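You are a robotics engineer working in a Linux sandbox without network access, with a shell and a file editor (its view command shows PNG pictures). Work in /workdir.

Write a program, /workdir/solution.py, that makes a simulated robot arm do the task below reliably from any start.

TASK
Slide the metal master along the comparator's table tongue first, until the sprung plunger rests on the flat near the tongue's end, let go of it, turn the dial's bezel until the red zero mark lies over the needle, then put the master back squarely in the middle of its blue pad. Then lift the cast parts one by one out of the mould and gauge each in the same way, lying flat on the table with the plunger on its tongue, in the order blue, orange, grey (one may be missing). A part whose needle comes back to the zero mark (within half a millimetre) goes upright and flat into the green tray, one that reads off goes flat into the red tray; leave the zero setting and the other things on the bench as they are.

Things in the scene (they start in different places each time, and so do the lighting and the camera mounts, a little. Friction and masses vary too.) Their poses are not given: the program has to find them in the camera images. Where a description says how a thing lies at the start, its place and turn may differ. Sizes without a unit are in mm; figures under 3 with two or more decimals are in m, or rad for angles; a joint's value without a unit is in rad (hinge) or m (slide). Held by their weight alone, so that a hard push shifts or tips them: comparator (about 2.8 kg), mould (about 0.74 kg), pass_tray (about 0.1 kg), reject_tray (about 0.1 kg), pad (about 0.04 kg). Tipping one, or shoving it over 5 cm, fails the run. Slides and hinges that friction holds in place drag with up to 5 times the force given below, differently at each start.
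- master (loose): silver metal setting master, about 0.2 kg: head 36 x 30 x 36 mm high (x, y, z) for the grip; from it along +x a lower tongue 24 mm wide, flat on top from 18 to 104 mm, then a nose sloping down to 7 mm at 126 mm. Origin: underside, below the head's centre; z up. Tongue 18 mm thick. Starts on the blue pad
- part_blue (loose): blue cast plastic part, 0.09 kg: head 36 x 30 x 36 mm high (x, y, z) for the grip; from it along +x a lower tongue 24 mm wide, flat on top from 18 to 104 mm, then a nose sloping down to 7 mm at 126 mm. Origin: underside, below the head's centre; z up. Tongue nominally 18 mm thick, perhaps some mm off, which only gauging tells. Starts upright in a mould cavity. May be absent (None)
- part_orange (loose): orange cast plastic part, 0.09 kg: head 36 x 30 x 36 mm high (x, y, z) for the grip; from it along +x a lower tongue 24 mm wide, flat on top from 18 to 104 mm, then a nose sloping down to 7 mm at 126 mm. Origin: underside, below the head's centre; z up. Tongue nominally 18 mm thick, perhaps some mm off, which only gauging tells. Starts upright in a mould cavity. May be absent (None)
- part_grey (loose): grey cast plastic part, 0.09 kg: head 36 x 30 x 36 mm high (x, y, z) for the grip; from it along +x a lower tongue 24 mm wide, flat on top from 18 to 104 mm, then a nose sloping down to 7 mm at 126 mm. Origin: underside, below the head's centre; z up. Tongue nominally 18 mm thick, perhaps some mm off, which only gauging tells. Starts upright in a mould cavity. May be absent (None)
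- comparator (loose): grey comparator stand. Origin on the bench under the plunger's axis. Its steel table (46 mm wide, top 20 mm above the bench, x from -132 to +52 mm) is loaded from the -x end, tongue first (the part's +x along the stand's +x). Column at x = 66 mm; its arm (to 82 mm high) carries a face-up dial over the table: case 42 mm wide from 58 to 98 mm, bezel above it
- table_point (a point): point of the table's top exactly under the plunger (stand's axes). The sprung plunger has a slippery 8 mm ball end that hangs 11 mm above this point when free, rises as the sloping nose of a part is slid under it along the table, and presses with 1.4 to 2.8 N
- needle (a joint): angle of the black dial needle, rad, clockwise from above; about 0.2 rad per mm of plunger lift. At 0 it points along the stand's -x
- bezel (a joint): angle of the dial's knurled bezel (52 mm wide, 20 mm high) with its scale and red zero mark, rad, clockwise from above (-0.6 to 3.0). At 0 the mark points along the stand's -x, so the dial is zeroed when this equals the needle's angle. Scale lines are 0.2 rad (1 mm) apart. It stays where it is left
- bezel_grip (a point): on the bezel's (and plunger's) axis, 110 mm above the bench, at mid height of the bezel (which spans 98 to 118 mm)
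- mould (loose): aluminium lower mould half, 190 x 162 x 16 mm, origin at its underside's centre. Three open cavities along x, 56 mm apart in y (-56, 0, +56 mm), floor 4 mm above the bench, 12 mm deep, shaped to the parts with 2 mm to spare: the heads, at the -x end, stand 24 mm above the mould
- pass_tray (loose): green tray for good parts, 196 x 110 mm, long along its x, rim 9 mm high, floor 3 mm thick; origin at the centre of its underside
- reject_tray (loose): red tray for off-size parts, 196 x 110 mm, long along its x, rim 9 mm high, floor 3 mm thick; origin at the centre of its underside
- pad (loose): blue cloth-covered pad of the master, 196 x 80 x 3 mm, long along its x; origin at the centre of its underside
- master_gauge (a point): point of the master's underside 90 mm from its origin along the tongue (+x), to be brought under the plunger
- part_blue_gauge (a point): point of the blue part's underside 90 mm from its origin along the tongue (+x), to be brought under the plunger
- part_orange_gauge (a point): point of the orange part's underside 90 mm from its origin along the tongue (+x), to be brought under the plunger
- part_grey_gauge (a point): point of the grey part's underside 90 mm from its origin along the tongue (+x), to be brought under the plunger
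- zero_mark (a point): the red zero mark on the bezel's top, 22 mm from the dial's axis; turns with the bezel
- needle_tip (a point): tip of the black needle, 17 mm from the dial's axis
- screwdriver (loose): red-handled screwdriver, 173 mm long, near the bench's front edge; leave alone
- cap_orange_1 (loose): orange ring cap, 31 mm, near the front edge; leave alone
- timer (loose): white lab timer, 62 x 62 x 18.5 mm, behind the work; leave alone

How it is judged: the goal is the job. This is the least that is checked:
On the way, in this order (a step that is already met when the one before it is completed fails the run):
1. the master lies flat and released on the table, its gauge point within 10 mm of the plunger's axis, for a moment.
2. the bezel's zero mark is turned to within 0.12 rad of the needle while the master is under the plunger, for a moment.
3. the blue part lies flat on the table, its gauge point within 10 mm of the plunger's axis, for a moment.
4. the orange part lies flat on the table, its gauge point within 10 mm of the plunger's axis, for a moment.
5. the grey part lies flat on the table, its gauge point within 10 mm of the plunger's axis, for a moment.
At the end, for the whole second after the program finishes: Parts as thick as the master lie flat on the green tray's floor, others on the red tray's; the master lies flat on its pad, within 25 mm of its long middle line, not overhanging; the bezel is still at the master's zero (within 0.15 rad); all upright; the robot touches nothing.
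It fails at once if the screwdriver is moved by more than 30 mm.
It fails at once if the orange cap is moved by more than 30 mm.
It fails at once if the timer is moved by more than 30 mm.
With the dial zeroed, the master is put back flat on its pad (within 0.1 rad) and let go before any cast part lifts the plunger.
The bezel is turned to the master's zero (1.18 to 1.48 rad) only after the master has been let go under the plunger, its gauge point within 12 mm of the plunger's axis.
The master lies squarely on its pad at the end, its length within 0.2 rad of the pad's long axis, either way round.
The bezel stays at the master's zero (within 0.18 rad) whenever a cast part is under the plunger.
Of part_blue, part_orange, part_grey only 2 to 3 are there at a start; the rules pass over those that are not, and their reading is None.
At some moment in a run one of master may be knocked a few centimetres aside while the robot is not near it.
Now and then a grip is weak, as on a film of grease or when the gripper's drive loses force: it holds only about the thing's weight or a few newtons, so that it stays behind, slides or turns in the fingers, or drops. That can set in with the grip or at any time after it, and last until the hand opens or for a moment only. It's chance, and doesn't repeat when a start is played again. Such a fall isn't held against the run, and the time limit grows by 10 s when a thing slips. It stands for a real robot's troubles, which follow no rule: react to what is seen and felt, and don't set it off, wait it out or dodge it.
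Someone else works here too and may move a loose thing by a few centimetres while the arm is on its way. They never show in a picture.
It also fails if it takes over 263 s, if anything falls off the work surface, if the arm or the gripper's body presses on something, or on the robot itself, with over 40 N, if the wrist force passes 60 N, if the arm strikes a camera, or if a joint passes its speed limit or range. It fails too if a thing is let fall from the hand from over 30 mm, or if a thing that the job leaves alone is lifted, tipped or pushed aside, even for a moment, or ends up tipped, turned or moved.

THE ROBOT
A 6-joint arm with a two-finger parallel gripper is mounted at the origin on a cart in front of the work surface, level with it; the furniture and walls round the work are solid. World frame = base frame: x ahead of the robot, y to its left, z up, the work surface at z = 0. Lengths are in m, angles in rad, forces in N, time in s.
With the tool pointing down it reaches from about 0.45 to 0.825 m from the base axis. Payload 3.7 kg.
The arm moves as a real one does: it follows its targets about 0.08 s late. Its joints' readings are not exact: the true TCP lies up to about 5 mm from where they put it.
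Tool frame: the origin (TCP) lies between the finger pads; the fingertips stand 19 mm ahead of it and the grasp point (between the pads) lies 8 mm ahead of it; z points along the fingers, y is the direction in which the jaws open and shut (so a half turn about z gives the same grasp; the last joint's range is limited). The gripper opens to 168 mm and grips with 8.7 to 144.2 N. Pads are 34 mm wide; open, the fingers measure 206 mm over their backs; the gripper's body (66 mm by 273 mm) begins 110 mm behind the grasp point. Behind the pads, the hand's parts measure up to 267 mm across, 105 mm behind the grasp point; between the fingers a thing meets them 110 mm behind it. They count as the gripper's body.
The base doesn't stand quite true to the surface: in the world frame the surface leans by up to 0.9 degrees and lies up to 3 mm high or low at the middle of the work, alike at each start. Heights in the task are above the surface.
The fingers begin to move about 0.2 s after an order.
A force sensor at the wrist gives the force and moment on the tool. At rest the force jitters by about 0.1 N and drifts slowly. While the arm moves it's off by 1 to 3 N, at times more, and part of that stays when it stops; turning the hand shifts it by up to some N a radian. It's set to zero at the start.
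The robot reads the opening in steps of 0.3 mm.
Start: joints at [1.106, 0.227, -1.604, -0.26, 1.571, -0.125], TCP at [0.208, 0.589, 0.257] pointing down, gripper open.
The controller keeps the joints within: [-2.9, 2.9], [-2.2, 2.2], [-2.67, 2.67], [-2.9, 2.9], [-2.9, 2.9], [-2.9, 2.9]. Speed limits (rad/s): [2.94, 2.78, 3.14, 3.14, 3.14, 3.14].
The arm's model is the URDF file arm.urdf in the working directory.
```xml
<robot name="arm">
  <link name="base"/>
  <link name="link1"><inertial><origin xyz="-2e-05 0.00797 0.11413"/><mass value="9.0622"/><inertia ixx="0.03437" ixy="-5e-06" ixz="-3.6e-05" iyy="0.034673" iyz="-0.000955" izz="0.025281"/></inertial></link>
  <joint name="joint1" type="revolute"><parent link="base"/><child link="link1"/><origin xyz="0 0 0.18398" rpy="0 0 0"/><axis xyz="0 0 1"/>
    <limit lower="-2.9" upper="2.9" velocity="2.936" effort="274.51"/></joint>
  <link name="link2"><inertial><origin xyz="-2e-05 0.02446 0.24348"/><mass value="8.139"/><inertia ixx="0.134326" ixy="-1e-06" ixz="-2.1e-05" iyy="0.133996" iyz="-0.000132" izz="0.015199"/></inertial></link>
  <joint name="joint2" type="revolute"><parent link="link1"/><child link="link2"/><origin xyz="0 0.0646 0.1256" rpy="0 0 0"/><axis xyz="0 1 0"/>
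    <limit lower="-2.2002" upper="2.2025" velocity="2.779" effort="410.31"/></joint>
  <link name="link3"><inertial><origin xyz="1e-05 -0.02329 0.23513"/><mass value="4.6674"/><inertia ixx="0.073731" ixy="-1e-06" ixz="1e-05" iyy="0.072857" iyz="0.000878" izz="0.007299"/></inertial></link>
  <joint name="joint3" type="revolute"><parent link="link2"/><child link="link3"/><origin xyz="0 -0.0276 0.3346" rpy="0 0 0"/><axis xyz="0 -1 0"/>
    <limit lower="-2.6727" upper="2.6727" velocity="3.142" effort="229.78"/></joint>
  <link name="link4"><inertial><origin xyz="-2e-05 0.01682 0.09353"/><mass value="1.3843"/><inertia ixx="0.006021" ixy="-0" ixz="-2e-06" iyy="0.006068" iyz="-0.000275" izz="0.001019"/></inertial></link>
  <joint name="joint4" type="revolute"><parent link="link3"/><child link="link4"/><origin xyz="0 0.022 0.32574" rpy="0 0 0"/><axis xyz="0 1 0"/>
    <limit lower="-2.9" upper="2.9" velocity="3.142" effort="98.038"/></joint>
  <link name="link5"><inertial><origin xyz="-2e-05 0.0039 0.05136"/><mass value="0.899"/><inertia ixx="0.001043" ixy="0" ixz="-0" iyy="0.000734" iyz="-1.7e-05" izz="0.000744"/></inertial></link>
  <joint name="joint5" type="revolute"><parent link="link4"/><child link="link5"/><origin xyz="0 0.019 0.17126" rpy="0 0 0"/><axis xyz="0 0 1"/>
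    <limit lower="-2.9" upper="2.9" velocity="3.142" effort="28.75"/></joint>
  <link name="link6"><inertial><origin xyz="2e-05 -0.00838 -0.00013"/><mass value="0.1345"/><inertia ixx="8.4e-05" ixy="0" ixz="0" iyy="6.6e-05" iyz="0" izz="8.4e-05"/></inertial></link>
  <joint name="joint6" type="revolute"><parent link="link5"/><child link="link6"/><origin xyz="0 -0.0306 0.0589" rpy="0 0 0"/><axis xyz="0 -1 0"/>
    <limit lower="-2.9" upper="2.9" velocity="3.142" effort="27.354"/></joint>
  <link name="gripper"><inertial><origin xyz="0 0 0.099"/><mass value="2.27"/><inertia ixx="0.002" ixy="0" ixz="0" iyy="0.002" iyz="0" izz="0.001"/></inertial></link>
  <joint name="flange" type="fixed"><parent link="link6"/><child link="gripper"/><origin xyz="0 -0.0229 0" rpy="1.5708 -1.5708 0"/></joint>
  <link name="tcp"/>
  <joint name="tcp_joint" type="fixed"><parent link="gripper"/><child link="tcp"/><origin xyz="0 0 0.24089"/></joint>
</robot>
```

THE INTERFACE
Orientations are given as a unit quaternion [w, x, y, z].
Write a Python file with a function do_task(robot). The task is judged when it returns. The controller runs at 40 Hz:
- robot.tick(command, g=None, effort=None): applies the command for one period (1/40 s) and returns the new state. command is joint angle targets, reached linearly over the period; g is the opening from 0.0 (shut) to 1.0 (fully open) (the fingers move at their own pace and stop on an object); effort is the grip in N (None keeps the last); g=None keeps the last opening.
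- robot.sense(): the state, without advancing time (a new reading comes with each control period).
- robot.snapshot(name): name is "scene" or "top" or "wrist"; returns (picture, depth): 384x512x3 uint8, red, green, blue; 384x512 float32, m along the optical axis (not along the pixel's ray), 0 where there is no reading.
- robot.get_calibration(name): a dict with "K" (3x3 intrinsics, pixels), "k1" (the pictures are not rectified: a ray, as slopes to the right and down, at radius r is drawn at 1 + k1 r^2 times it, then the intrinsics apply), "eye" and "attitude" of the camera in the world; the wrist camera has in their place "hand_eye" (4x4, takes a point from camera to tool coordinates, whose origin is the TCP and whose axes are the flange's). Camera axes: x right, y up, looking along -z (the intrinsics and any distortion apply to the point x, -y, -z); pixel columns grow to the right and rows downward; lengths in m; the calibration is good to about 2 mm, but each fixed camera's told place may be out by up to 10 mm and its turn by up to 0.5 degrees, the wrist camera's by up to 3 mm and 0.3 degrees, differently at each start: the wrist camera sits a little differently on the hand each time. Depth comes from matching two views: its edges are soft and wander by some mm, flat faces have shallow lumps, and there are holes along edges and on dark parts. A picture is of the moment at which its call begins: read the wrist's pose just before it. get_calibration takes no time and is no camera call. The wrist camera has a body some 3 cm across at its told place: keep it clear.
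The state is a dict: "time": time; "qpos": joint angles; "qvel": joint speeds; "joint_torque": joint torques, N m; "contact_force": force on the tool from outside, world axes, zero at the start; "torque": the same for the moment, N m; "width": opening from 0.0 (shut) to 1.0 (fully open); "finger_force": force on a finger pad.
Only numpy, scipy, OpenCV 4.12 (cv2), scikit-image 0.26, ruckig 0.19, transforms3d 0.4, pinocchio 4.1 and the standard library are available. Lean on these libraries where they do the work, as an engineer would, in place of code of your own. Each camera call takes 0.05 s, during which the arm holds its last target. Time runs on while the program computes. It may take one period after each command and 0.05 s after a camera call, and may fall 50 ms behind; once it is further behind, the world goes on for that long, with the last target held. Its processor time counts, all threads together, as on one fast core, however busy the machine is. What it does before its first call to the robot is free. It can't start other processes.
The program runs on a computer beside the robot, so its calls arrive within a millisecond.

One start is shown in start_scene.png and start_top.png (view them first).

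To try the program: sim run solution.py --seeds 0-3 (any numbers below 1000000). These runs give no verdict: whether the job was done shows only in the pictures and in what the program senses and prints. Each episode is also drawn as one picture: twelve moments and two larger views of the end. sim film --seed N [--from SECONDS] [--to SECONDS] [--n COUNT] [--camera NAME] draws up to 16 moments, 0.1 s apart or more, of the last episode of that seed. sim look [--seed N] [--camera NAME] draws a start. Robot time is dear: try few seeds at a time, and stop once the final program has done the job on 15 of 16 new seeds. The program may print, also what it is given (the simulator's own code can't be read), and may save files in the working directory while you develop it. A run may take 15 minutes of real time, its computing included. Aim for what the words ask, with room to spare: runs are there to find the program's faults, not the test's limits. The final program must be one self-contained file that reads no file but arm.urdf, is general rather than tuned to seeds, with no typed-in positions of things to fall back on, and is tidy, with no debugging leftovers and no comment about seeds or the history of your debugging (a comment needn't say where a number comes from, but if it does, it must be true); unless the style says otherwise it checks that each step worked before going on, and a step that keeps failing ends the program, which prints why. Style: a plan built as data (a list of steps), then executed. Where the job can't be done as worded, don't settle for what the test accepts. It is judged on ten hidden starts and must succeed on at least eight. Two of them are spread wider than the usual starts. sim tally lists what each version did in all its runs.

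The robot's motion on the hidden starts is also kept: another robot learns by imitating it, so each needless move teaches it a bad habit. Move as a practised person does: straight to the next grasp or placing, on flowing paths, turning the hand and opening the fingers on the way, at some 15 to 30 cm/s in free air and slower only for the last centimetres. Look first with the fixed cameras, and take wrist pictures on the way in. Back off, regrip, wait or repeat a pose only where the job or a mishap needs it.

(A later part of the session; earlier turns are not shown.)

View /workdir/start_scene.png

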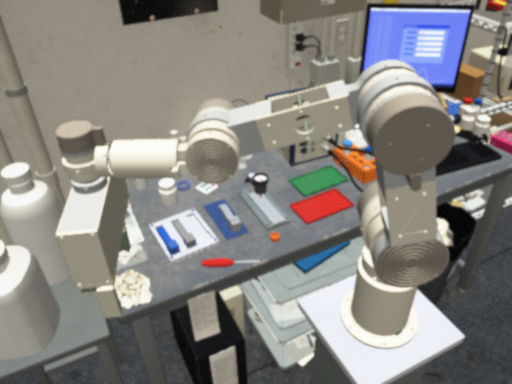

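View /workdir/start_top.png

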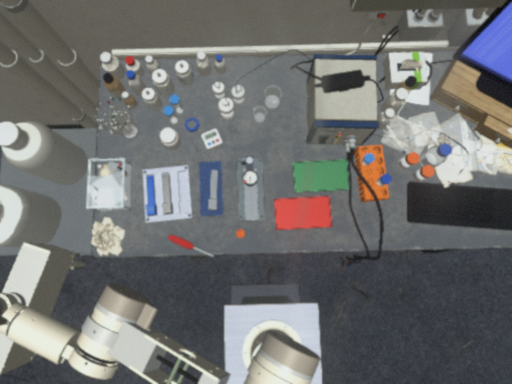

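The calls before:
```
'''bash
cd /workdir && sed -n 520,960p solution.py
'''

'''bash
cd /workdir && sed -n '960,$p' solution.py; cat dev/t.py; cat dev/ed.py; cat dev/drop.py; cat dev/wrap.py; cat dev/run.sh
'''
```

```text
                self.track(view, self.holders[name])
            return (self.accept_part(view, name, self.poses[name])
                    or self.accept_part(view, name, self.poses[name], reach, 0.5))
        old = self.poses[name]
        pose, agreement = fit_edges(view, FACES[name], view.on_bench(old))
        if agreement < 0.8:
            pose, agreement = locate_fixture(view, FACES[name], old, reach, 5 * reach)
        if agreement < 0.65:
            return False
        self.poses[name] = pose
        self.sighted.add(name)
        for part in (part for part, holder in self.holders.items() if holder == name):
            self.poses[part] = pose @ inv(old) @ self.poses[part]
            self.accept_part(view, part, self.poses[part])
        return True

    def accept_part(self, view, name, guess, reach=0.0, turn=0.0):
        """Adopt the part found near a guess if it fits well and is none of the other parts."""
        local = inv(view.bench) @ guess
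        if local[2, 2] > np.cos(0.05):
            guess = view.on_bench(guess) @ frame(z=local[2, 3])
        pose, thickness, agreement = locate_part(view, guess, reach, turn)
        colour, shade = part_colour(view, pose)
        if agreement < 0.65 or colour != ("grey" if name == "master" else name):
            return False
        if colour == "grey" and "grey" in self.poses:
            def unlike(part):
                moved = norm((pose - self.poses[part])[:2, 3]) / 0.04
                return moved + (abs(shade - self.shades[part]) / 0.1 if len(self.shades) == 2 else 0)

            if min(("master", "grey"), key=unlike) != name:
                return False
            self.shades.setdefault(name, shade)
        self.poses[name], self.thickness[name] = pose, thickness
        self.sighted.add(name)
        return True

    def search(self, view, name):
        """Look for a part anywhere in a picture, at any height and slant."""
        return any(self.accept_part(view, name, guess, 6 * MM, 0.12) for guess in head_guesses(view))

    def as_gripped(self, name):
        """A part's pose once the fingers have squared it, should it lie canted on an edge."""
        roll = np.arctan2(*(inv(self.bench) @ self.poses[name])[2, 1:3])
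        return self.poses[name] @ frame(z=26 * MM, roll=-roll) @ frame(z=-26 * MM)

    def solid(self, name):
        return apply(self.poses[name], part_solid(self.thickness[name]) if name in PARTS else SOLIDS[name])

    def solids(self, without=None):
        return np.vstack([self.solid(name) for name in self.poses if name != without])

    def dial(self):
        return apply(self.poses["comparator"], DIAL_SOLID)

    def lies_in(self, name, holder, floor, half_length, half_width):
        """Whether a part lies flat on a floor, wholly within a rectangle about the holder's origin."""
        local = inv(self.poses[holder]) @ self.poses[name]
        corners = apply(local, [(x, y, 0) for x, y in product((-18 * MM, NOSE_X), (-15 * MM, 15 * MM))])
        return bool((np.abs(corners - (0, 0, floor)) < (half_length, half_width, 3 * MM)).all())


class Obstacles:
    """What the hand and a part must keep clear of when picking and placing."""

    def __init__(self, scene, without=None):
        self.things, self.clutter = np.vstack([scene.solids(without), scene.dial()]), scene.clutter
        self.parts = np.vstack([scene.solid(name) for name in PARTS if name in scene.poses and name != without])

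    def room(self, hand, opening):
        boxes = hand_boxes(opening)
        return min(clearance(hand, boxes, self.things), clearance(hand, boxes, self.clutter) - 8 * MM)

    def room_for_part(self, pose):
        return clearance(pose, PART_BOXES, self.parts)


class HeightMap:
    """The highest point within a margin of each place."""
    STEP, CORNER, SHAPE = 4 * MM, np.array([0.1, -0.8]), (250, 400)

    def __init__(self, *layers, over=None):
        """Each layer is (points, margin); they may be laid over another map."""
        self.heights = over.heights if over else np.zeros(self.SHAPE, np.float32)
        for points, margin in layers:
            heights = np.zeros(self.SHAPE, np.float32)
            np.maximum.at(heights, self.cells(points[:, 0], points[:, 1]), points[:, 2].astype(np.float32))
            size = 2 * round(margin / self.STEP) + 1
            disc = cv2.getStructuringElement(cv2.MORPH_ELLIPSE, (size, size))
            self.heights = np.maximum(self.heights, cv2.dilate(heights, disc))

    def cells(self, x, y):
        return tuple(np.clip((value - corner) / self.STEP, 0, count - 1).astype(int)
                     for value, corner, count in zip((x, y), self.CORNER, self.SHAPE))

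    def at(self, x, y):
        return self.heights[self.cells(x, y)]


# -------------------------------------------------------------------------------------- motion

def hand_pose(q):
    pin.framesForwardKinematics(MODEL, DATA, q)
    return DATA.oMf[TCP].homogeneous @ FLIP


def solve_joints(pose, q, limits=JOINT_RANGE):
    """Joint angles near q that put the hand at a pose; None if there are none within the limits."""
    target = pin.SE3(pose @ FLIP)
    for _ in range(15):
        pin.framesForwardKinematics(MODEL, DATA, q)
        error = pin.log6(DATA.oMf[TCP].actInv(target)).vector
        if norm(error) < 1e-6:
            return q if (np.abs(q) <= limits).all() else None
        q = q + np.linalg.solve(pin.computeFrameJacobian(MODEL, DATA, q, TCP), error)
    return None


def reachable(pose):
    x, y, _, yaw = to_vector(pose)[:4]
    heading = arm_heading(x, y)
    elbow_up = np.array([heading, 0, -2.1, -0.5, np.pi / 2, heading - yaw])
    return solve_joints(pose, elbow_up, PLANNED_RANGE) is not None


class Move:
    """A smooth displacement of the hand's pose vector. Moves that overlap in time add up."""

    def __init__(self, shift, pace, bend=0.0, length=0.0):
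        self.shift, self.bend, self.start = shift, bend, 0.0
        self.length = length = max(length, norm(shift[:3]), TURN_RADIUS * norm(shift[3:]), 0.1 * MM)
        request, profile = ruckig.InputParameter(1), ruckig.Trajectory(1)
        request.current_position, request.target_position = [0.0], [length]
        request.max_velocity, request.max_acceleration, request.max_jerk = ([limit] for limit in pace)
        ruckig.Ruckig(1).calculate(request, profile)
        self.duration = profile.duration
        self.curve = [profile.at_time(t)[0][0] / length for t in np.linspace(0, profile.duration, 201)]

    @property
    def end(self):
        return self.start + self.duration

    def progress(self, time):
        return np.interp(time, np.linspace(self.start, self.end, len(self.curve)), self.curve)

    def still_to_go(self, time):
        done = self.progress(time)
        return (1 - done) * (self.shift - 4 * done * self.bend)


class Arm:
    """Streams moves to the robot, watching the wrist force and the grip."""

    def __init__(self, robot):
        self.robot, self.state = robot, robot.sense()
        self.q = np.array(self.state["qpos"])
        self.goal = to_vector(hand_pose(self.q))
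        self.moves, self.clock, self.lead = [], 0.0, np.zeros(6)
        self.opening, self.effort = self.width, GRIP_FORCE
        self.span = 0.0                    # width of what the fingers were last closed on
        self.gripping = False
        self.rest_force = np.zeros(3)
        self.feel()

    @property
    def pose(self):
        return hand_pose(np.array(self.state["qpos"]))

    @property
    def aim(self):
        """Where the hand will be when its moves are done."""
        return frame(*self.goal)

    @property
    def firm(self):
        return self.state["finger_force"] > 0.7 * self.effort and -6 * MM < self.width - self.span < 3 * MM

    @property
    def width(self):
        return self.state["width"] * STROKE

    @property
    def time_left(self):
        return max((move.end - self.clock for move in self.moves), default=0.0)

    def command(self, time):
        return self.goal - sum(move.still_to_go(time) for move in self.moves)

    def add(self, move, delay=0.0):
        move.start += self.clock + delay
        self.moves.append(move)
        self.goal = self.goal + move.shift

    def glide(self, pose, pace, delay=0.0):
        self.add(Move(to_vector(pose) - self.goal, pace), delay)

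    def feel(self, limit=BUMP_FORCE, give=(0, 0, 0)):
        """Set the force that counts as a bump, and the world axes along which contact is meant:
        there the hand gives way to a push, and bears more of it."""
        self.force_limit, self.give = limit, np.array(give)

    def tick(self):
        self.clock += DT
        self.moves = [move for move in self.moves if move.end > self.clock]
        now, soon, later = (self.command(self.clock + ahead * DT) for ahead in range(3))
        self.lead += 0.25 * (SERVO_YIELD * (now - 2 * soon + later) / DT ** 2 - self.lead)
        q = solve_joints(frame(*now + self.lead), self.q)
        if q is None:
            self.stop_at(hand_pose(self.q))
            raise Mishap("the way leads out of the arm's reach")
        self.q = q
        self.state = self.robot.tick(q, self.opening / STROKE, self.effort)
        self.react(self.state["contact_force"] - self.rest_force)

    def react(self, force):
        push = force * self.give
        self.goal[:3] += push * max(1 - GIVE_FORCE / (norm(push) + 1e-9), 0) * 0.01 * MM
        if not self.give.any() and norm(force) < 5:
            self.rest_force += force * 1.5 * DT
        if norm(force - push / 2) > self.force_limit:
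            self.stop_at(self.pose)
            self.add(Move(np.r_[force / norm(force) * 3 * MM, 0, 0, 0], FREE))
            self.feel(np.inf)
            self.gripping = False
            self.run()
            raise Mishap(f"the hand met something with {norm(force):.0f} N")
        if self.gripping and not self.firm:
            raise Mishap("the grip gave way")

    def stop_at(self, pose):
        self.moves, self.goal, self.lead = [], to_vector(pose), np.zeros(6)

    def brake(self):
        here = self.command(self.clock)
        stop = Move((self.command(self.clock + DT) - here) / DT * 0.12, FREE)
        stop.duration, stop.curve = 0.24, 1 - np.linspace(1, 0, 41) ** 2
        self.moves, self.goal, self.gripping = [], here, False
        self.feel()
        self.add(stop)
        self.run()

    def wait(self, seconds):
        for _ in range(round(seconds / DT)):
            self.tick()

    def run(self, leaving=0.0):
        """Carry on until only so many seconds of the moves are left."""
        while self.time_left > leaving:
            self.tick()

    def close(self, span, effort):
        """Grip something of a known width."""
        self.span, self.opening, self.effort = span, 0.0, effort
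        self.feel(give=(1, 1, 1))
        widths = [self.width]
        while len(widths) < 16 or widths[-6] - widths[-1] > 0.5 * MM:
            self.tick()
            widths.append(self.width)
            if self.firm and widths[-2] - widths[-1] < 0.5 * MM:
                self.gripping = True
                return
        raise Mishap(f"the fingers closed to {self.width / MM:.0f} mm with {self.state['finger_force']:.0f} N")

    def release(self, settle=False):
        """Open a little. To settle, creep down until what is held rests, while the fingers react."""
        self.gripping, self.opening = False, max(self.span, self.width) + 7 * MM
        for _ in range(40):
            settle &= self.firm and self.state["contact_force"][2] - self.rest_force[2] < LANDED_FORCE
            self.goal[2] -= settle * CREEP * DT
            self.tick()
            if self.width > self.opening - 2 * MM:
                break
        self.feel()


def plan_route(start, goal, loads, arch, keep_out=None):
    """Moves that take the hand between two pose vectors in an arc over the obstacles.

    loads is a list of (points in the hand's frame, height map that they must clear); keep_out is a
    place (x, y) round which the last of them must go; arch is extra height that rounds the path.
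    Returns the moves across, up and down.
    """
    shift = (goal - start) * (1, 1, 0, 1, 1, 1)
    done = np.linspace(0, 1, 21)
    bows = np.array([0, -12, 12, -30, 30, -55, 55]) * MM
    swings = (0, -0.25, 0.25) if abs(shift[3]) > 0.5 else (0,)
    bends = np.array([(x, y, 0, swing * shift[3], 0, 0) for x, y, swing in product(bows, bows, swings)])
    paths = start + done[:, None] * shift + (4 * done * (1 - done))[:, None] * bends[:, None]
    x, y, _, yaw = np.moveaxis(paths[..., :4, None], 2, 0).astype(np.float32)

    needs = []
    for points, heights in loads:
        along, aside, up = apply(frame(0, 0, 0, 0, *goal[4:]), points).T.astype(np.float32)
        swept_x = x + np.cos(yaw) * along - np.sin(yaw) * aside
        swept_y = y + np.sin(yaw) * along + np.cos(yaw) * aside
        needs.append((heights.at(swept_x, swept_y) - up).max(axis=2) + HEADROOM)
    need = np.max(needs, axis=0)
    lengths = norm(np.diff(paths[..., :2], axis=1), axis=2).sum(axis=1)
    cost = lengths + 0.5 * norm(bends[:, :2], axis=1) + 0.01 * np.abs(bends[:, 3])
    cost += 2 * np.maximum(need.max(axis=1), max(start[2], goal[2])) + need.mean(axis=1)
    radii = np.hypot(x, y)[..., 0]
    cost += 100 * np.maximum(min(REACH[0], *radii[0, [0, -1]]) - radii.min(axis=1), 0)
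    if keep_out is not None:
        gaps = np.hypot(swept_x - keep_out[0], swept_y - keep_out[1]).min(axis=2)
        cost += 30 * np.maximum(min(42 * MM, *gaps[0, [0, -1]]) - gaps.min(axis=1), 0)
    best = cost.argmin()

    across = Move(shift, FREE, bends[best], lengths[best])
    times = np.linspace(0, across.duration, 60)
    need = np.interp(across.progress(times), done, ndimage.maximum_filter1d(need[best], 2))
    top = max(need.max() + arch * min(across.length / 0.1, 1), start[2], goal[2])
    goal_height = max(goal[2], need[-1])
    gone = across.progress(times) * across.length
    need[np.minimum(gone, across.length - gone) < 1.2 * MM] = 0      # still straight over an end
    up = plan_climb(start[2], top, times, need)
    down = plan_climb(goal_height, top, times, need[::-1])
    down.shift, down.start = -down.shift, across.duration - down.end
    moves, lead = [across, up, down], -up.start
    for move in moves:
        move.start += lead
    return moves


def plan_climb(low, top, times, need):
    """The gentlest rise that keeps above what a move across, starting at time 0, needs."""
    climb = Move(np.array([0, 0, top - low, 0, 0, 0]), FREE)
    quickest = climb.duration
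    for end in times[::-1]:
        climb.start = min(0, end - quickest)
        climb.duration = end - climb.start
        if (low + (top - low) * climb.progress(times) > need - HEADROOM / 2).all():
            break
    return climb


# ------------------------------------------------------------------------------------- the job

class Grip(namedtuple("Grip", "turn tips lean opening", defaults=(0.0, None))):
    """The hand's turn from the tongue's direction, the fingertips' height on the head, the hand's
    lean towards the tongue (which lets the arm reach nearer to its base) and the opening before."""

    @property
    def hand(self):
        return frame(z=self.tips + FINGERTIP + 17 * MM * self.lean, yaw=self.turn, pitch=self.lean)

    @property
    def span(self):
        return 30 * MM if abs(np.cos(self.turn)) > 0.5 else 36 * MM


class Job:
    def __init__(self, robot):
        self.robot, self.arm = robot, Arm(robot)
        self.top_lens, self.wrist_lens = Lens(robot.get_calibration("top")), Lens(robot.get_calibration("wrist"))
        self.hand_eye = robot.get_calibration("wrist")["hand_eye"]
        self.scene = None
        self.held = self.grip = self.in_hand = self.picked_at = None
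        self.lost = set()                  # things to look for before going on
        self.dial = None                   # latest reading: (needle, mark)
        self.homes = {"master": "pad"}

    # Looking

    def look(self):
        """Take a wrist picture, and check in it that a held part has not slipped."""
        scene, hand = self.scene, hand_pose(np.array(self.robot.sense()["qpos"]))
        view = View(*self.robot.snapshot("wrist"), self.wrist_lens, hand @ FLIP @ self.hand_eye)
        view.find_bench(scene.bench, (8 if scene.registered else 15) * MM)
        if scene.registered:
            scene.bench = view.bench
        else:
            scene.register(view)
        if self.held:
            self.check_hold(view, hand)
        return view

    def check_hold(self, view, hand):
        pose, _, agreement = locate_part(view, hand @ self.in_hand)
        shifted = self.grip.hand @ inv(hand) @ pose
        if agreement < 0.55 or abs(shifted[2, 0]) > 0.04 or not close_to(shifted, np.eye(4), 6 * MM, 0.13):
            raise Mishap(f"the {self.held} part slipped in the fingers")
        self.in_hand = inv(hand) @ pose

    def find(self, view, name):
        return self.scene.track(view, name) or name in PARTS and self.scene.search(view, name)

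    def see(self, view, name):
        if not self.find(view, name):
            self.lost.add(name)
            raise Mishap(f"{name} is not where it should be")

    def look_for(self, name):
        """Look for a thing from here, then from above the places round where it was last seen."""
        x, y, _ = apply(self.scene.poses[name], (MIDDLE_X * (name in PARTS), 0, 0))
        views = [(0.08, 0), (0.08, 0.1), (0.08, -0.1), (0.18, 0), (-0.03, 0)]
        while not self.find(self.look(), name):
            if not views:
                raise Mishap(f"{name} is nowhere to be seen lying upright")
            back, aside = views.pop(0)
            viewpoint = frame(yaw=np.arctan2(y, x)) @ frame(np.clip(np.hypot(x, y) - back, 0.38, 0.72), aside, 0.16)
            self.travel(lambda: viewpoint, opening=0.1)
            self.arm.run(leaving=0.1)
        self.lost.discard(name)

    # Moving

    def route(self, target, opening):
        arm, scene = self.arm, self.scene
        layers = [(scene.solids(self.held), 12 * MM), (scene.clutter, 16 * MM)]
        if self.held != "master":
            layers.append((scene.solid("master"), 40 * MM))      # it may have been knocked aside
        below = HeightMap(*layers)
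        hand = undersides(np.vstack([hand_boxes(opening), hand_boxes(arm.width)[:2]]))
        loads = [(hand, HeightMap((scene.dial(), 12 * MM), over=below))]
        if not self.held:
            return plan_route(arm.goal, to_vector(target), loads, 18 * MM)
        loads.append((apply(self.in_hand, undersides(PART_BOXES)), below))
        return plan_route(arm.goal, to_vector(target), loads, 8 * MM, scene.poses["comparator"][:2, 3])

    def travel(self, target, watch=None, opening=None):
        """Head for target(), correcting for what the wrist camera shows of `watch` on the way.

        Returns just before arriving, so that the next move flows on from this one.
        """
        arm, aim = self.arm, target()
        lifting = self.held and close_to(arm.aim, self.picked_at, 3 * MM, 0.05)
        across, *_ = moves = self.route(aim, opening or arm.width)
        arm.feel()
        for move in moves:
            arm.add(move)
        if lifting:
            while arm.pose[2, 3] < self.picked_at[2, 3] + 10 * MM and arm.clock < across.start + 0.4:
                arm.tick()
            self.look()
        arm.wait(across.start - arm.clock)
        arm.opening = opening or arm.opening
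        if watch and across.duration > 1.3 and (watch not in self.scene.sighted or watch == "comparator"):
            arm.wait(across.end - min(1.2, across.duration * 0.55) - arm.clock)
            if self.scene.track(self.look(), watch) and reachable(target()):
                correction = Move(wrap(to_vector(target()) - to_vector(aim)), FREE)
                correction.duration = max(correction.duration, across.end - arm.clock)
```

```text
                correction.duration = max(correction.duration, across.end - arm.clock)
                arm.add(correction)
        arm.run(leaving=0.36)

    def arrive(self, target, watch, opening=None):
        """Travel until a last picture confirms that the hand is over target()."""
        for _ in range(4):
            self.travel(target, watch, opening)
            view = self.look()
            self.see(view, watch)
            if not reachable(target()):
                raise Mishap(f"{watch} is out of reach with this grip")
            if norm(target()[:2, 3] - self.arm.goal[:2]) < 12 * MM:
                return view
        raise Mishap(f"{watch} does not keep still")

    def descend(self, pose):
        """Line up over a pose and come down to it."""
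        arm = self.arm
        height = arm.goal[2] - pose[2, 3]
        arm.glide(frame(z=height) @ pose, FREE)
        arm.glide(pose, FINE if height < 60 * MM else BRISK, delay=max(arm.time_left - 0.35, 0))
        if self.held:
            arm.feel(give=(0, 0, 1))
        else:
            arm.feel(TOUCH_FORCE)

    # Handling

    def fit_grip(self, grip, pose, obstacles):
        """The grip with the opening that leaves most room on both sides of the fingers, and that room."""
        rooms = {grip.span + extra * MM: obstacles.room(pose @ grip.hand, grip.span + extra * MM)
                 for extra in (12, 9, 7, 5, 22)}
        opening = max(rooms, key=lambda width: min(rooms[width], 3.5 * MM))
        return grip._replace(opening=opening), rooms[opening]

    def choose(self, name, places, via=()):
        """The grip, and the pose among `places` to take a part to, with room and the least fuss.

        The first four places are preferred. The arm must also reach the poses `via` with the part.
        """
        scene, ample = self.scene, 2 * MM
        pose = self.arm.aim @ self.in_hand if self.held else scene.as_gripped(name)
        over_tongue = scene.thickness[name] + 4 * MM
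        grips = [self.grip] if self.held else (
            [Grip(0.0, tips * MM, lean) for tips in (16, 22) for lean in (0.0, 0.08, 0.18, 0.4)]
            + [Grip(np.pi / 2, over_tongue), Grip(-np.pi / 2, over_tongue), Grip(np.pi, 16 * MM)])

        def fuss(option):
            grip, (rank, place) = option
            start, end = to_vector(pose @ grip.hand), to_vector(place @ grip.hand)
            turning = np.abs(np.diff([self.arm.goal[3], start[3], end[3], 0])).sum()
            regrip = not self.is_round(pose, grip)
            way = 10 * norm(end[:2] - start[:2])
            return rank >= 4, turning + way + regrip + 4 * abs(grip.turn) + 10 * grip.lean + 20 * grip.tips

        here, there = Obstacles(scene), Obstacles(scene, without=name)
        best = -np.inf, None, None
        for grip, (_, place) in sorted(product(grips, enumerate(places)), key=fuss):
            if all(reachable(stop @ grip.hand) for stop in (pose, place, *via)):
                room = min(there.room_for_part(place), there.room(place @ grip.hand, grip.span + 7 * MM))
                if room > best[0] and not self.held:
                    grip, room_here = self.fit_grip(grip, pose, here)
                    room = min(room, room_here)
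                if room > best[0]:
                    best = room, grip, place
                if room >= ample:
                    break
        if best[0] < -2 * ample:
            if self.held:
                self.put_down()
            raise Mishap(f"the hand has no room or reach to move the {name} part")
        return best[1:]

    def is_round(self, pose, grip):
        """Whether the open fingers are already in place to grip a part."""
        return close_to(self.arm.pose, pose @ grip.hand, 4 * MM, 0.06) and self.arm.width > grip.span

    def pick(self, name, grip):
        arm, scene = self.arm, self.scene
        if self.held:
            return

        def grasp():
            return scene.as_gripped(name) @ grip.hand

        if not self.is_round(scene.as_gripped(name), grip):
            self.arrive(lambda: frame(z=HEAD_TOP + 18 * MM - grip.tips) @ grasp(), name, grip.opening)
            if not reachable(grasp()) or Obstacles(scene).room(grasp(), grip.opening) < 0.5 * MM:
                raise Mishap(f"the fingers cannot get round the {name} part this way")
            self.descend(grasp())
            arm.run(leaving=0.15)
        self.lost.add(name)                # until the fingers have found it
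        arm.close(grip.span, GRIP_FORCE)
        self.lost.discard(name)
        scene.holders.pop(name, None)
        self.held, self.grip, self.picked_at, self.in_hand = name, grip, arm.aim, inv(grip.hand)

    def holding(self, pose):
        """Where the hand must be for the held part to have a pose."""
        return pose @ inv(self.in_hand)

    def let_go(self):
        self.scene.poses[self.held] = self.arm.pose @ self.in_hand
        self.held = None
        self.arm.release(settle=True)

    def on_table(self, gauge_x=0.0, lift=0.0):
        """A part's pose in line with the comparator's table, its gauge point at gauge_x."""
        return self.scene.poses["comparator"] @ frame(gauge_x - GAUGE_X, 0, TABLE_TOP + lift)

    def short_of_plunger(self, gap, lift=0.0):
        return self.on_table(GAUGE_X - NOSE_X - gap, lift)

    def entry_gap(self):
        """How far short of the plunger the held part's nose can be: clear of the dial, reach allowing."""
        gaps = np.arange(32 * MM, LEAST_GAP, -2 * MM)
        return next((gap for gap in gaps if reachable(self.holding(self.short_of_plunger(gap)))), LEAST_GAP)

    def along_table(self, pose):
        """Whether a part is down on the table, in line with it and safely clear of its end."""
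        off = inv(self.on_table()) @ pose
        return -60 * MM < off[0, 3] < 30 * MM and close_to(frame(off[0, 3]), off, 5 * MM, 0.1)

    def under_dial(self, pose):
        x, y, _ = apply(inv(pose), self.scene.poses["comparator"][:3, 3])
        return 0 < x < NOSE_X + LEAST_GAP - 2 * MM and abs(y) < 38 * MM

    def draw_out(self):
        """Slide the held part back along its length if any of it is under the dial."""
        arm, pose = self.arm, self.arm.aim @ self.in_hand
        if self.under_dial(pose):
            gap = self.entry_gap()
            back = apply(inv(pose), self.short_of_plunger(gap)[:3, 3])[0]
            arm.feel(give=(0, 0, 1))
            arm.glide(self.holding(pose @ frame(back, 0, 0.5 * MM)), SLIDE)
            arm.run(leaving=0.7 if gap > 24 * MM else 0.4)

    # Recovering

    def recover(self):
        """After a mishap: stop, and put down whatever is not still held as it should be."""
        arm = self.arm
        arm.brake()
        if self.held and arm.firm and not self.lost:
            with suppress(Mishap):
                self.look()
                arm.gripping = True
                return
        if self.held:
            self.put_down()
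        elif arm.opening == 0:
            arm.release()

    def put_down(self):
        """Set the held part down where it was picked or on the nearest clear ground, and let go."""
        arm, scene, name = self.arm, self.scene, self.held
        arm.gripping = False
        rested = scene.poses[name]
        near = norm(arm.goal[:2] - self.picked_at[:2, 3]) < 10 * MM
        if arm.width > 10 * MM and not self.along_table(arm.aim @ self.in_hand):
            target = self.picked_at if near else self.holding(self.clear_ground(arm.aim @ self.in_hand))
            with suppress(Mishap):
                arm.glide(frame(z=max(arm.goal[2] - target[2, 3], 0)) @ target, BRISK)
                arm.run(leaving=0.1)
            with suppress(Mishap):
                arm.effort = LOOSE_FORCE           # lets a drooping part pivot flat again
                arm.feel(TOUCH_FORCE)
                arm.glide(frame(z=min(target[2, 3] - arm.goal[2], 0)) @ arm.aim, WARY)
                while arm.time_left > 0 and arm.width > 10 * MM:
                    arm.tick()
            arm.brake()
        self.let_go()
        if near:
            scene.poses[name] = rested
        self.lost.add(name)

    def clear_ground(self, pose):
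        """The nearest pose, facing the same way, in which the held part would lie flat and free."""
        scene, obstacles = self.scene, Obstacles(self.scene, without=self.held)
        local = inv(scene.bench) @ pose
        heights = HeightMap((apply(inv(scene.bench), np.vstack([obstacles.things, scene.clutter])), 6 * MM))
        shifts = grid(0.2, 6 * MM).reshape(-1, 2)
        shifts = shifts[norm(shifts, axis=1).argsort()]
        spots = apply(local, slab(-18, 126, 15, 0, 8))[:, :2] + shifts[:, None]
        under = heights.at(spots[..., 0], spots[..., 1])
        flat = (np.ptp(under, axis=1) < 4.5 * MM) & (under.max(axis=1) < 22 * MM)
        flat &= spots[..., 0].min(axis=1) > scene.front_edge + 15 * MM
        for index in np.flatnonzero(flat):
            place = scene.bench @ frame(*local[:2, 3] + shifts[index], np.median(under[index]), yaw_of(local))
            hand = self.holding(place)
            if reachable(hand) and obstacles.room(hand, self.grip.span + 12 * MM) > 2 * MM:
                return place
        raise Mishap(f"there is nowhere to put the {self.held} part down")

    # Steps

    def survey(self, _):
        wrist = View(*self.robot.snapshot("wrist"), self.wrist_lens, self.hand_eye)
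        self.hand_eye = measure_camera_shift(wrist, self.arm.width) @ self.hand_eye
        calibration = self.robot.get_calibration("top")
        pose = pin.SE3(quat2mat(calibration["attitude"]), np.array(calibration["eye"])).homogeneous
        view = View(*self.robot.snapshot("top"), self.top_lens, pose).find_bench(np.eye(4), 25 * MM)
        view.pose, view.bench = inv(view.bench) @ pose, np.eye(4)
        self.scene = Scene(view)

    def gauge(self, name):
        """Slide a part under the plunger, let go of it and read the dial."""
        arm, scene = self.arm, self.scene
        self.pick(name, self.choose(name, [self.on_table()], via=[self.short_of_plunger(LEAST_GAP)])[0])
        if not self.along_table(arm.aim @ self.in_hand):
            self.draw_out()
            self.arrive(lambda: self.holding(self.short_of_plunger(self.entry_gap(), HEADROOM + 2 * MM)), "comparator")
            gap = self.entry_gap()
            self.descend(self.holding(self.short_of_plunger(gap, 0.5 * MM)))
            arm.run(leaving=0.45 if gap > 24 * MM else 0.25)
        arm.feel(give=(0, 0, 1))
        arm.glide(self.holding(self.on_table(lift=0.5 * MM)), SLIDE)
        arm.run(leaving=0.1)
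        self.let_go()

        view = self.look()
        scene.track(view, "comparator")
        self.see(view, name)
        if not close_to(scene.poses[name] @ frame(GAUGE_X), self.on_table(GAUGE_X), 6 * MM, 0.12):
            raise Mishap(f"the {name} part is not lying under the plunger")
        for tray in {"green tray", "red tray"} - scene.sighted:
            scene.track(view, tray, reach=12 * MM)
        self.dial = read_dial(view, scene.poses["comparator"])
        if name != "master":
            needle, mark = self.dial or self.read_from_above()
            self.homes[name] = "green tray" if abs(needle - mark) <= TOLERANCE else "red tray"
            print(f"{name} reads {(needle - mark) / RAD_PER_MM:+.2f} mm: {self.homes[name]}")

    def over_bezel(self, yaw, tips):
        return self.scene.poses["comparator"] @ frame(0, 0, BEZEL_TOP + tips + FINGERTIP, yaw)

    def read_from_above(self, yaw=0.0):
        return self.read(self.arrive(lambda: self.over_bezel(yaw, 16 * MM), "comparator", BEZEL_OPENING))

    def read(self, view):
        """Read the dial in a picture or, failing that, in another once the hand is at rest."""
        self.dial = read_dial(view, self.scene.poses["comparator"])
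        if not self.dial:
            self.arm.run()
            self.dial = read_dial(self.look(), self.scene.poses["comparator"])
        if not self.dial:
            raise Mishap("the dial cannot be read")
        return self.dial

    def zero(self, _):
        """Turn the bezel until the zero mark lies over the needle."""
        arm, scene, obstacles = self.arm, self.scene, Obstacles(self.scene)
        turn = self.dial[0] - self.dial[1] if self.dial else 0.8

        def room(end):
            sweep = [self.over_bezel(end + turn * left, -BEZEL_DEPTH) for left in (0, 0.5, 1)]
            return min(5 * MM, *(obstacles.room(hand, BEZEL_OPENING) for hand in sweep))

        yaw = turn + max((0, -0.3, 0.3, -0.6, 0.6), key=room)
        needle, mark = self.read_from_above(yaw)
        if abs(needle) < 3 * RAD_PER_MM:
            print("the master is not lifting the plunger")
            return [Step(Job.gauge, "master"), Step(Job.zero, "dial")]
        if abs(needle - mark) > TOLERANCE / 2:
            self.descend(self.over_bezel(yaw, -BEZEL_DEPTH))
            arm.run(leaving=0.25)
            arm.close(BEZEL_WIDTH, BEZEL_FORCE)
            for _ in range(2):
                arm.add(Move(np.array([0, 0, 0, mark - needle, 0, 0]), BRISK))
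                arm.run()
                arm.wait(0.1)
                view = self.look()
                scene.track(view, "comparator")
                needle, mark = self.read(view)
                if not TOLERANCE / 2.5 < abs(needle - mark) < 2 * TOLERANCE:
                    break
            arm.release()
        if abs(needle - mark) > TOLERANCE / 2:
            raise Mishap("the bezel did not turn with the fingers")
        print(f"dial zeroed at {mark:.2f} rad, needle at {needle:.2f} rad")

    def places(self, name):
        """Poses in which a part may be laid, relative to its pad or tray."""
        home = self.homes[name]
        if home == "pad":
            return [frame(yaw=yaw) @ frame(-MIDDLE_X, 0, FLOOR) for yaw in (0, np.pi)]
        return [frame(yaw=yaw) @ frame(-68 * MM, lane * MM, FLOOR) for lane in (32, -32, 0, 8, -8) for yaw in (0, np.pi)]

    def at_home(self, name):
        scene = self.scene
        if name != "master":
            return scene.lies_in(name, self.homes[name], FLOOR, 97 * MM, 54 * MM)
        askew = np.sin(yaw_of(inv(scene.poses["pad"]) @ scene.poses[name]))
        return scene.lies_in(name, "pad", FLOOR, 87 * MM, 27 * MM) and abs(askew) < 0.1

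    def stow(self, name):
        """Lay a part on its pad or in its tray."""
        arm, scene, home = self.arm, self.scene, self.homes[name]
        via = [self.short_of_plunger(LEAST_GAP)] if self.under_dial(scene.poses[name]) else []
        grip, place = self.choose(name, [scene.poses[home] @ place for place in self.places(name)], via)
        place = inv(scene.poses[home]) @ place
        self.pick(name, grip)
        self.draw_out()
        self.arrive(lambda: self.holding(scene.poses[home] @ place @ frame(z=22 * MM)), home)
        if Obstacles(scene, without=name).room_for_part(scene.poses[home] @ place) < 0:
            raise Mishap(f"the place for the {name} part is taken")
        self.descend(self.holding(scene.poses[home] @ place @ frame(z=0.5 * MM)))
        arm.run(leaving=0.05)
        self.let_go()
        scene.holders[name] = home
        self.see(self.look(), name)
        if not self.at_home(name):
            raise Mishap(f"the {name} part is not lying flat in its place")

    def withdraw(self, _):
        self.arm.glide(frame(z=60 * MM) @ self.arm.aim, FREE)
        self.arm.run()

    def review(self, name):
        """Check from overhead that the master is still in place; if not, return steps to mend that."""
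        scene = self.scene
        view = View(*self.robot.snapshot("top"), self.top_lens, scene.eye).find_bench(scene.bench, 12 * MM)
        scene.track(view, "pad")
        scene.survey_master(view)
        if not self.at_home(name):
            print(f"the {name} has been knocked aside")
            scene.sighted.discard(name)
            return [Step(Job.stow, name)]


Step = namedtuple("Step", "action thing")


def make_plan(cast_parts):
    plan = [Step(Job.gauge, "master"), Step(Job.zero, "dial"), Step(Job.stow, "master")]
    for name in cast_parts:
        plan += [Step(Job.gauge, name), Step(Job.stow, name)]
    return plan + [Step(Job.review, "master"), Step(Job.withdraw, "hand")]


def execute(job, plan):
    """Carry out the steps in order; False as soon as one keeps failing."""
    plan = list(plan)
    while plan:
        step = plan.pop(0)
        label = f"{step.action.__name__} {step.thing}"
        for attempt in range(TRIES):
            try:
                if attempt:
                    job.recover()
                for name in sorted(job.lost):
                    job.look_for(name)
                plan[:0] = step.action(job, step.thing) or []
                break
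            except Mishap as mishap:
                print(f"{label}: {mishap}")
        else:
            print(f"stopping: {label} failed {TRIES} times")
            return False
    return True


def do_task(robot):
    job = Job(robot)
    if execute(job, [Step(Job.survey, "bench")]):
        if execute(job, make_plan([name for name in CAST_PARTS if name in job.scene.poses])):
            print("done")
from ld import *
def views(k):
    d=load(k);L=Lens(d['cal']['wrist']);W=[x for x in d['pics'] if x[0]=='wrist'][1:]
    for (n,s,p,_),nx in zip(W,W[1:]+[(0,0,0,d['poses'])]):
        h=hand_pose(s['qpos']);yield s['time'],View(*p,L,h@FLIP@d['hand_eye']).find_bench(np.eye(4),.012),nx[3],h,d
for k in ('3109_778','3069_844','3325_719','3065_836'):
    print(k)
    for t,v,poses,h,d in views(k):
        r=read_dial(v,poses['comparator'])
        good=[]
        for g in head_guesses(v):
            T,th,a=locate_part(v,g,.006,.12)
            if a>.5:good.append('%s %.0f %.0f y%.1f a%.2f t%.0f'%(part_colour(v,T)[0],T[0,3]*1e3,T[1,3]*1e3,yaw_of(T),a,th*1e3))
        print('  %.1f'%t,'' if r is None else np.round(r,3),good)
class Ed:
    def __enter__(s): s.s=open('solution.py').read(); return s
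    def __call__(s,a,b):
        assert s.s.count(a)==1,(s.s.count(a),a); s.s=s.s.replace(a,b)
    def between(s,a,b,new):
        assert s.s.count(a)==1,(s.s.count(a),a); i=s.s.index(a); j=s.s.index(b,i); s.s=s.s[:i]+new+s.s[j:]
    def __exit__(s,t,*a):
        if t is None: open('solution.py','w').write(s.s)
_st=dict(rng=None,t=None,done=set(),on=0)
def _FAULT(r,g,effort):
    j=r.job;t=r.last['time']
    if _st['rng'] is None:_st['rng']=np.random.default_rng(int(r.get_calibration('top')['eye'][0]*1e6))
    if j and j.held and j.arm.gripping:
        key=(j.held,j.held in j.homes and (j.held!='master' or j.dial is not None))
        if key not in _st['done']:
            _st['done'].add(key);_st['t']=t+(_st['rng'].uniform(.8,2.2) if key[1] else _st['rng'].uniform(.3,1.7 if j.held!='master' else 1.0))
    if _st['t'] and t>_st['t']:
        if t<_st['t']+.2:
            if not _st['on']:print('  INJECT',j.held,j.arm.goal[:3].round(3),j.arm.pose[:3,3].round(3));_st['on']=1
            return j.arm.span/STROKE+.015,effort
        _st['t']=None;_st['on']=0
    return g,effort

# ---- development wrapper
import pickle as _pk, time as _tm, traceback as _tb, builtins as _b
_do_task=do_task
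class _Rec:
    def __init__(s,r): s.r=r;s.log=[];s.pics=[];s.ev=[];s.last=r.sense();s.job=None;s.fault=None
    def tick(s,q,g=None,effort=None):
        if s.fault: g,effort=s.fault(s,g,effort)
        s.last=s.r.tick(q,g,effort);s.log.append((q,g,effort,s.last));return s.last
    def sense(s): s.last=s.r.sense();return s.last
    def snapshot(s,n):
        st=s.r.sense();p=s.r.snapshot(n);s.pics.append((n,st,p,dict(s.job.scene.poses) if s.job and s.job.scene else None));return p
    def get_calibration(s,n): return s.r.get_calibration(n)
def do_task(robot):
    global print
    r=_Rec(robot);r.fault=globals().get('_FAULT')
    def print(*a): _b.print('%6.2f'%r.last['time'],*a);r.ev.append((r.last['time'],a))
    init=Job.__init__
    def I(s,*a): init(s,*a);r.job=s
    Job.__init__=I
    ch=Job.choose
    def C(s,n,*p,**k):
        g,pl=ch(s,n,*p,**k);pass
        if g.turn or g.lean or g.opening<.036: print('  grip',n,np.round(g,3))
        return g,pl
    Job.choose=C
    hold=Job.check_hold;H=[]
    def K(s,v,h):
        p,_,a=locate_part(v,h@s.in_hand);e=s.grip.hand@inv(h)@p;H.append(np.r_[a,e[:3,3]*1e3,pin.log3(e[:3,:3])*1e3])
        try:hold(s,v,h)
        except Mishap: print('  hold',H[-1].round(2));raise
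    Job.check_hold=K
    try:_do_task(r)
    except Exception: _b.print(_tb.format_exc())
    cal={n:robot.get_calibration(n) for n in ('top','wrist')};key='%d_%d'%tuple(np.round(cal['top']['eye'][:2]*1e4))
    _b.print('log',key)
    for k in range(0,len(r.pics),30): _pk.dump(r.pics[k:k+30],open('data/r_%s_p%d.pkl'%(key,k//30),'wb'))
    _pk.dump(dict(log=r.log,npics=len(r.pics),ev=r.ev,cal=cal,hand_eye=r.job.hand_eye,poses=r.job.scene and r.job.scene.poses,thick=r.job.scene and r.job.scene.thickness),open('data/r_%s.pkl'%key,'wb'))
    if r.job.scene: _b.print({k:round(float(v)*1e3,1) for k,v in r.job.scene.thickness.items()})
    if H:_b.print('hold min agree %.2f'%np.min(H,0)[0],'max dev',np.abs(H).max(0)[1:].round(1))
#!/bin/bash
cd /workdir; cat solution.py dev/wrap.py $2 > dev/cur.py; sim run dev/cur.py --seeds $1
```

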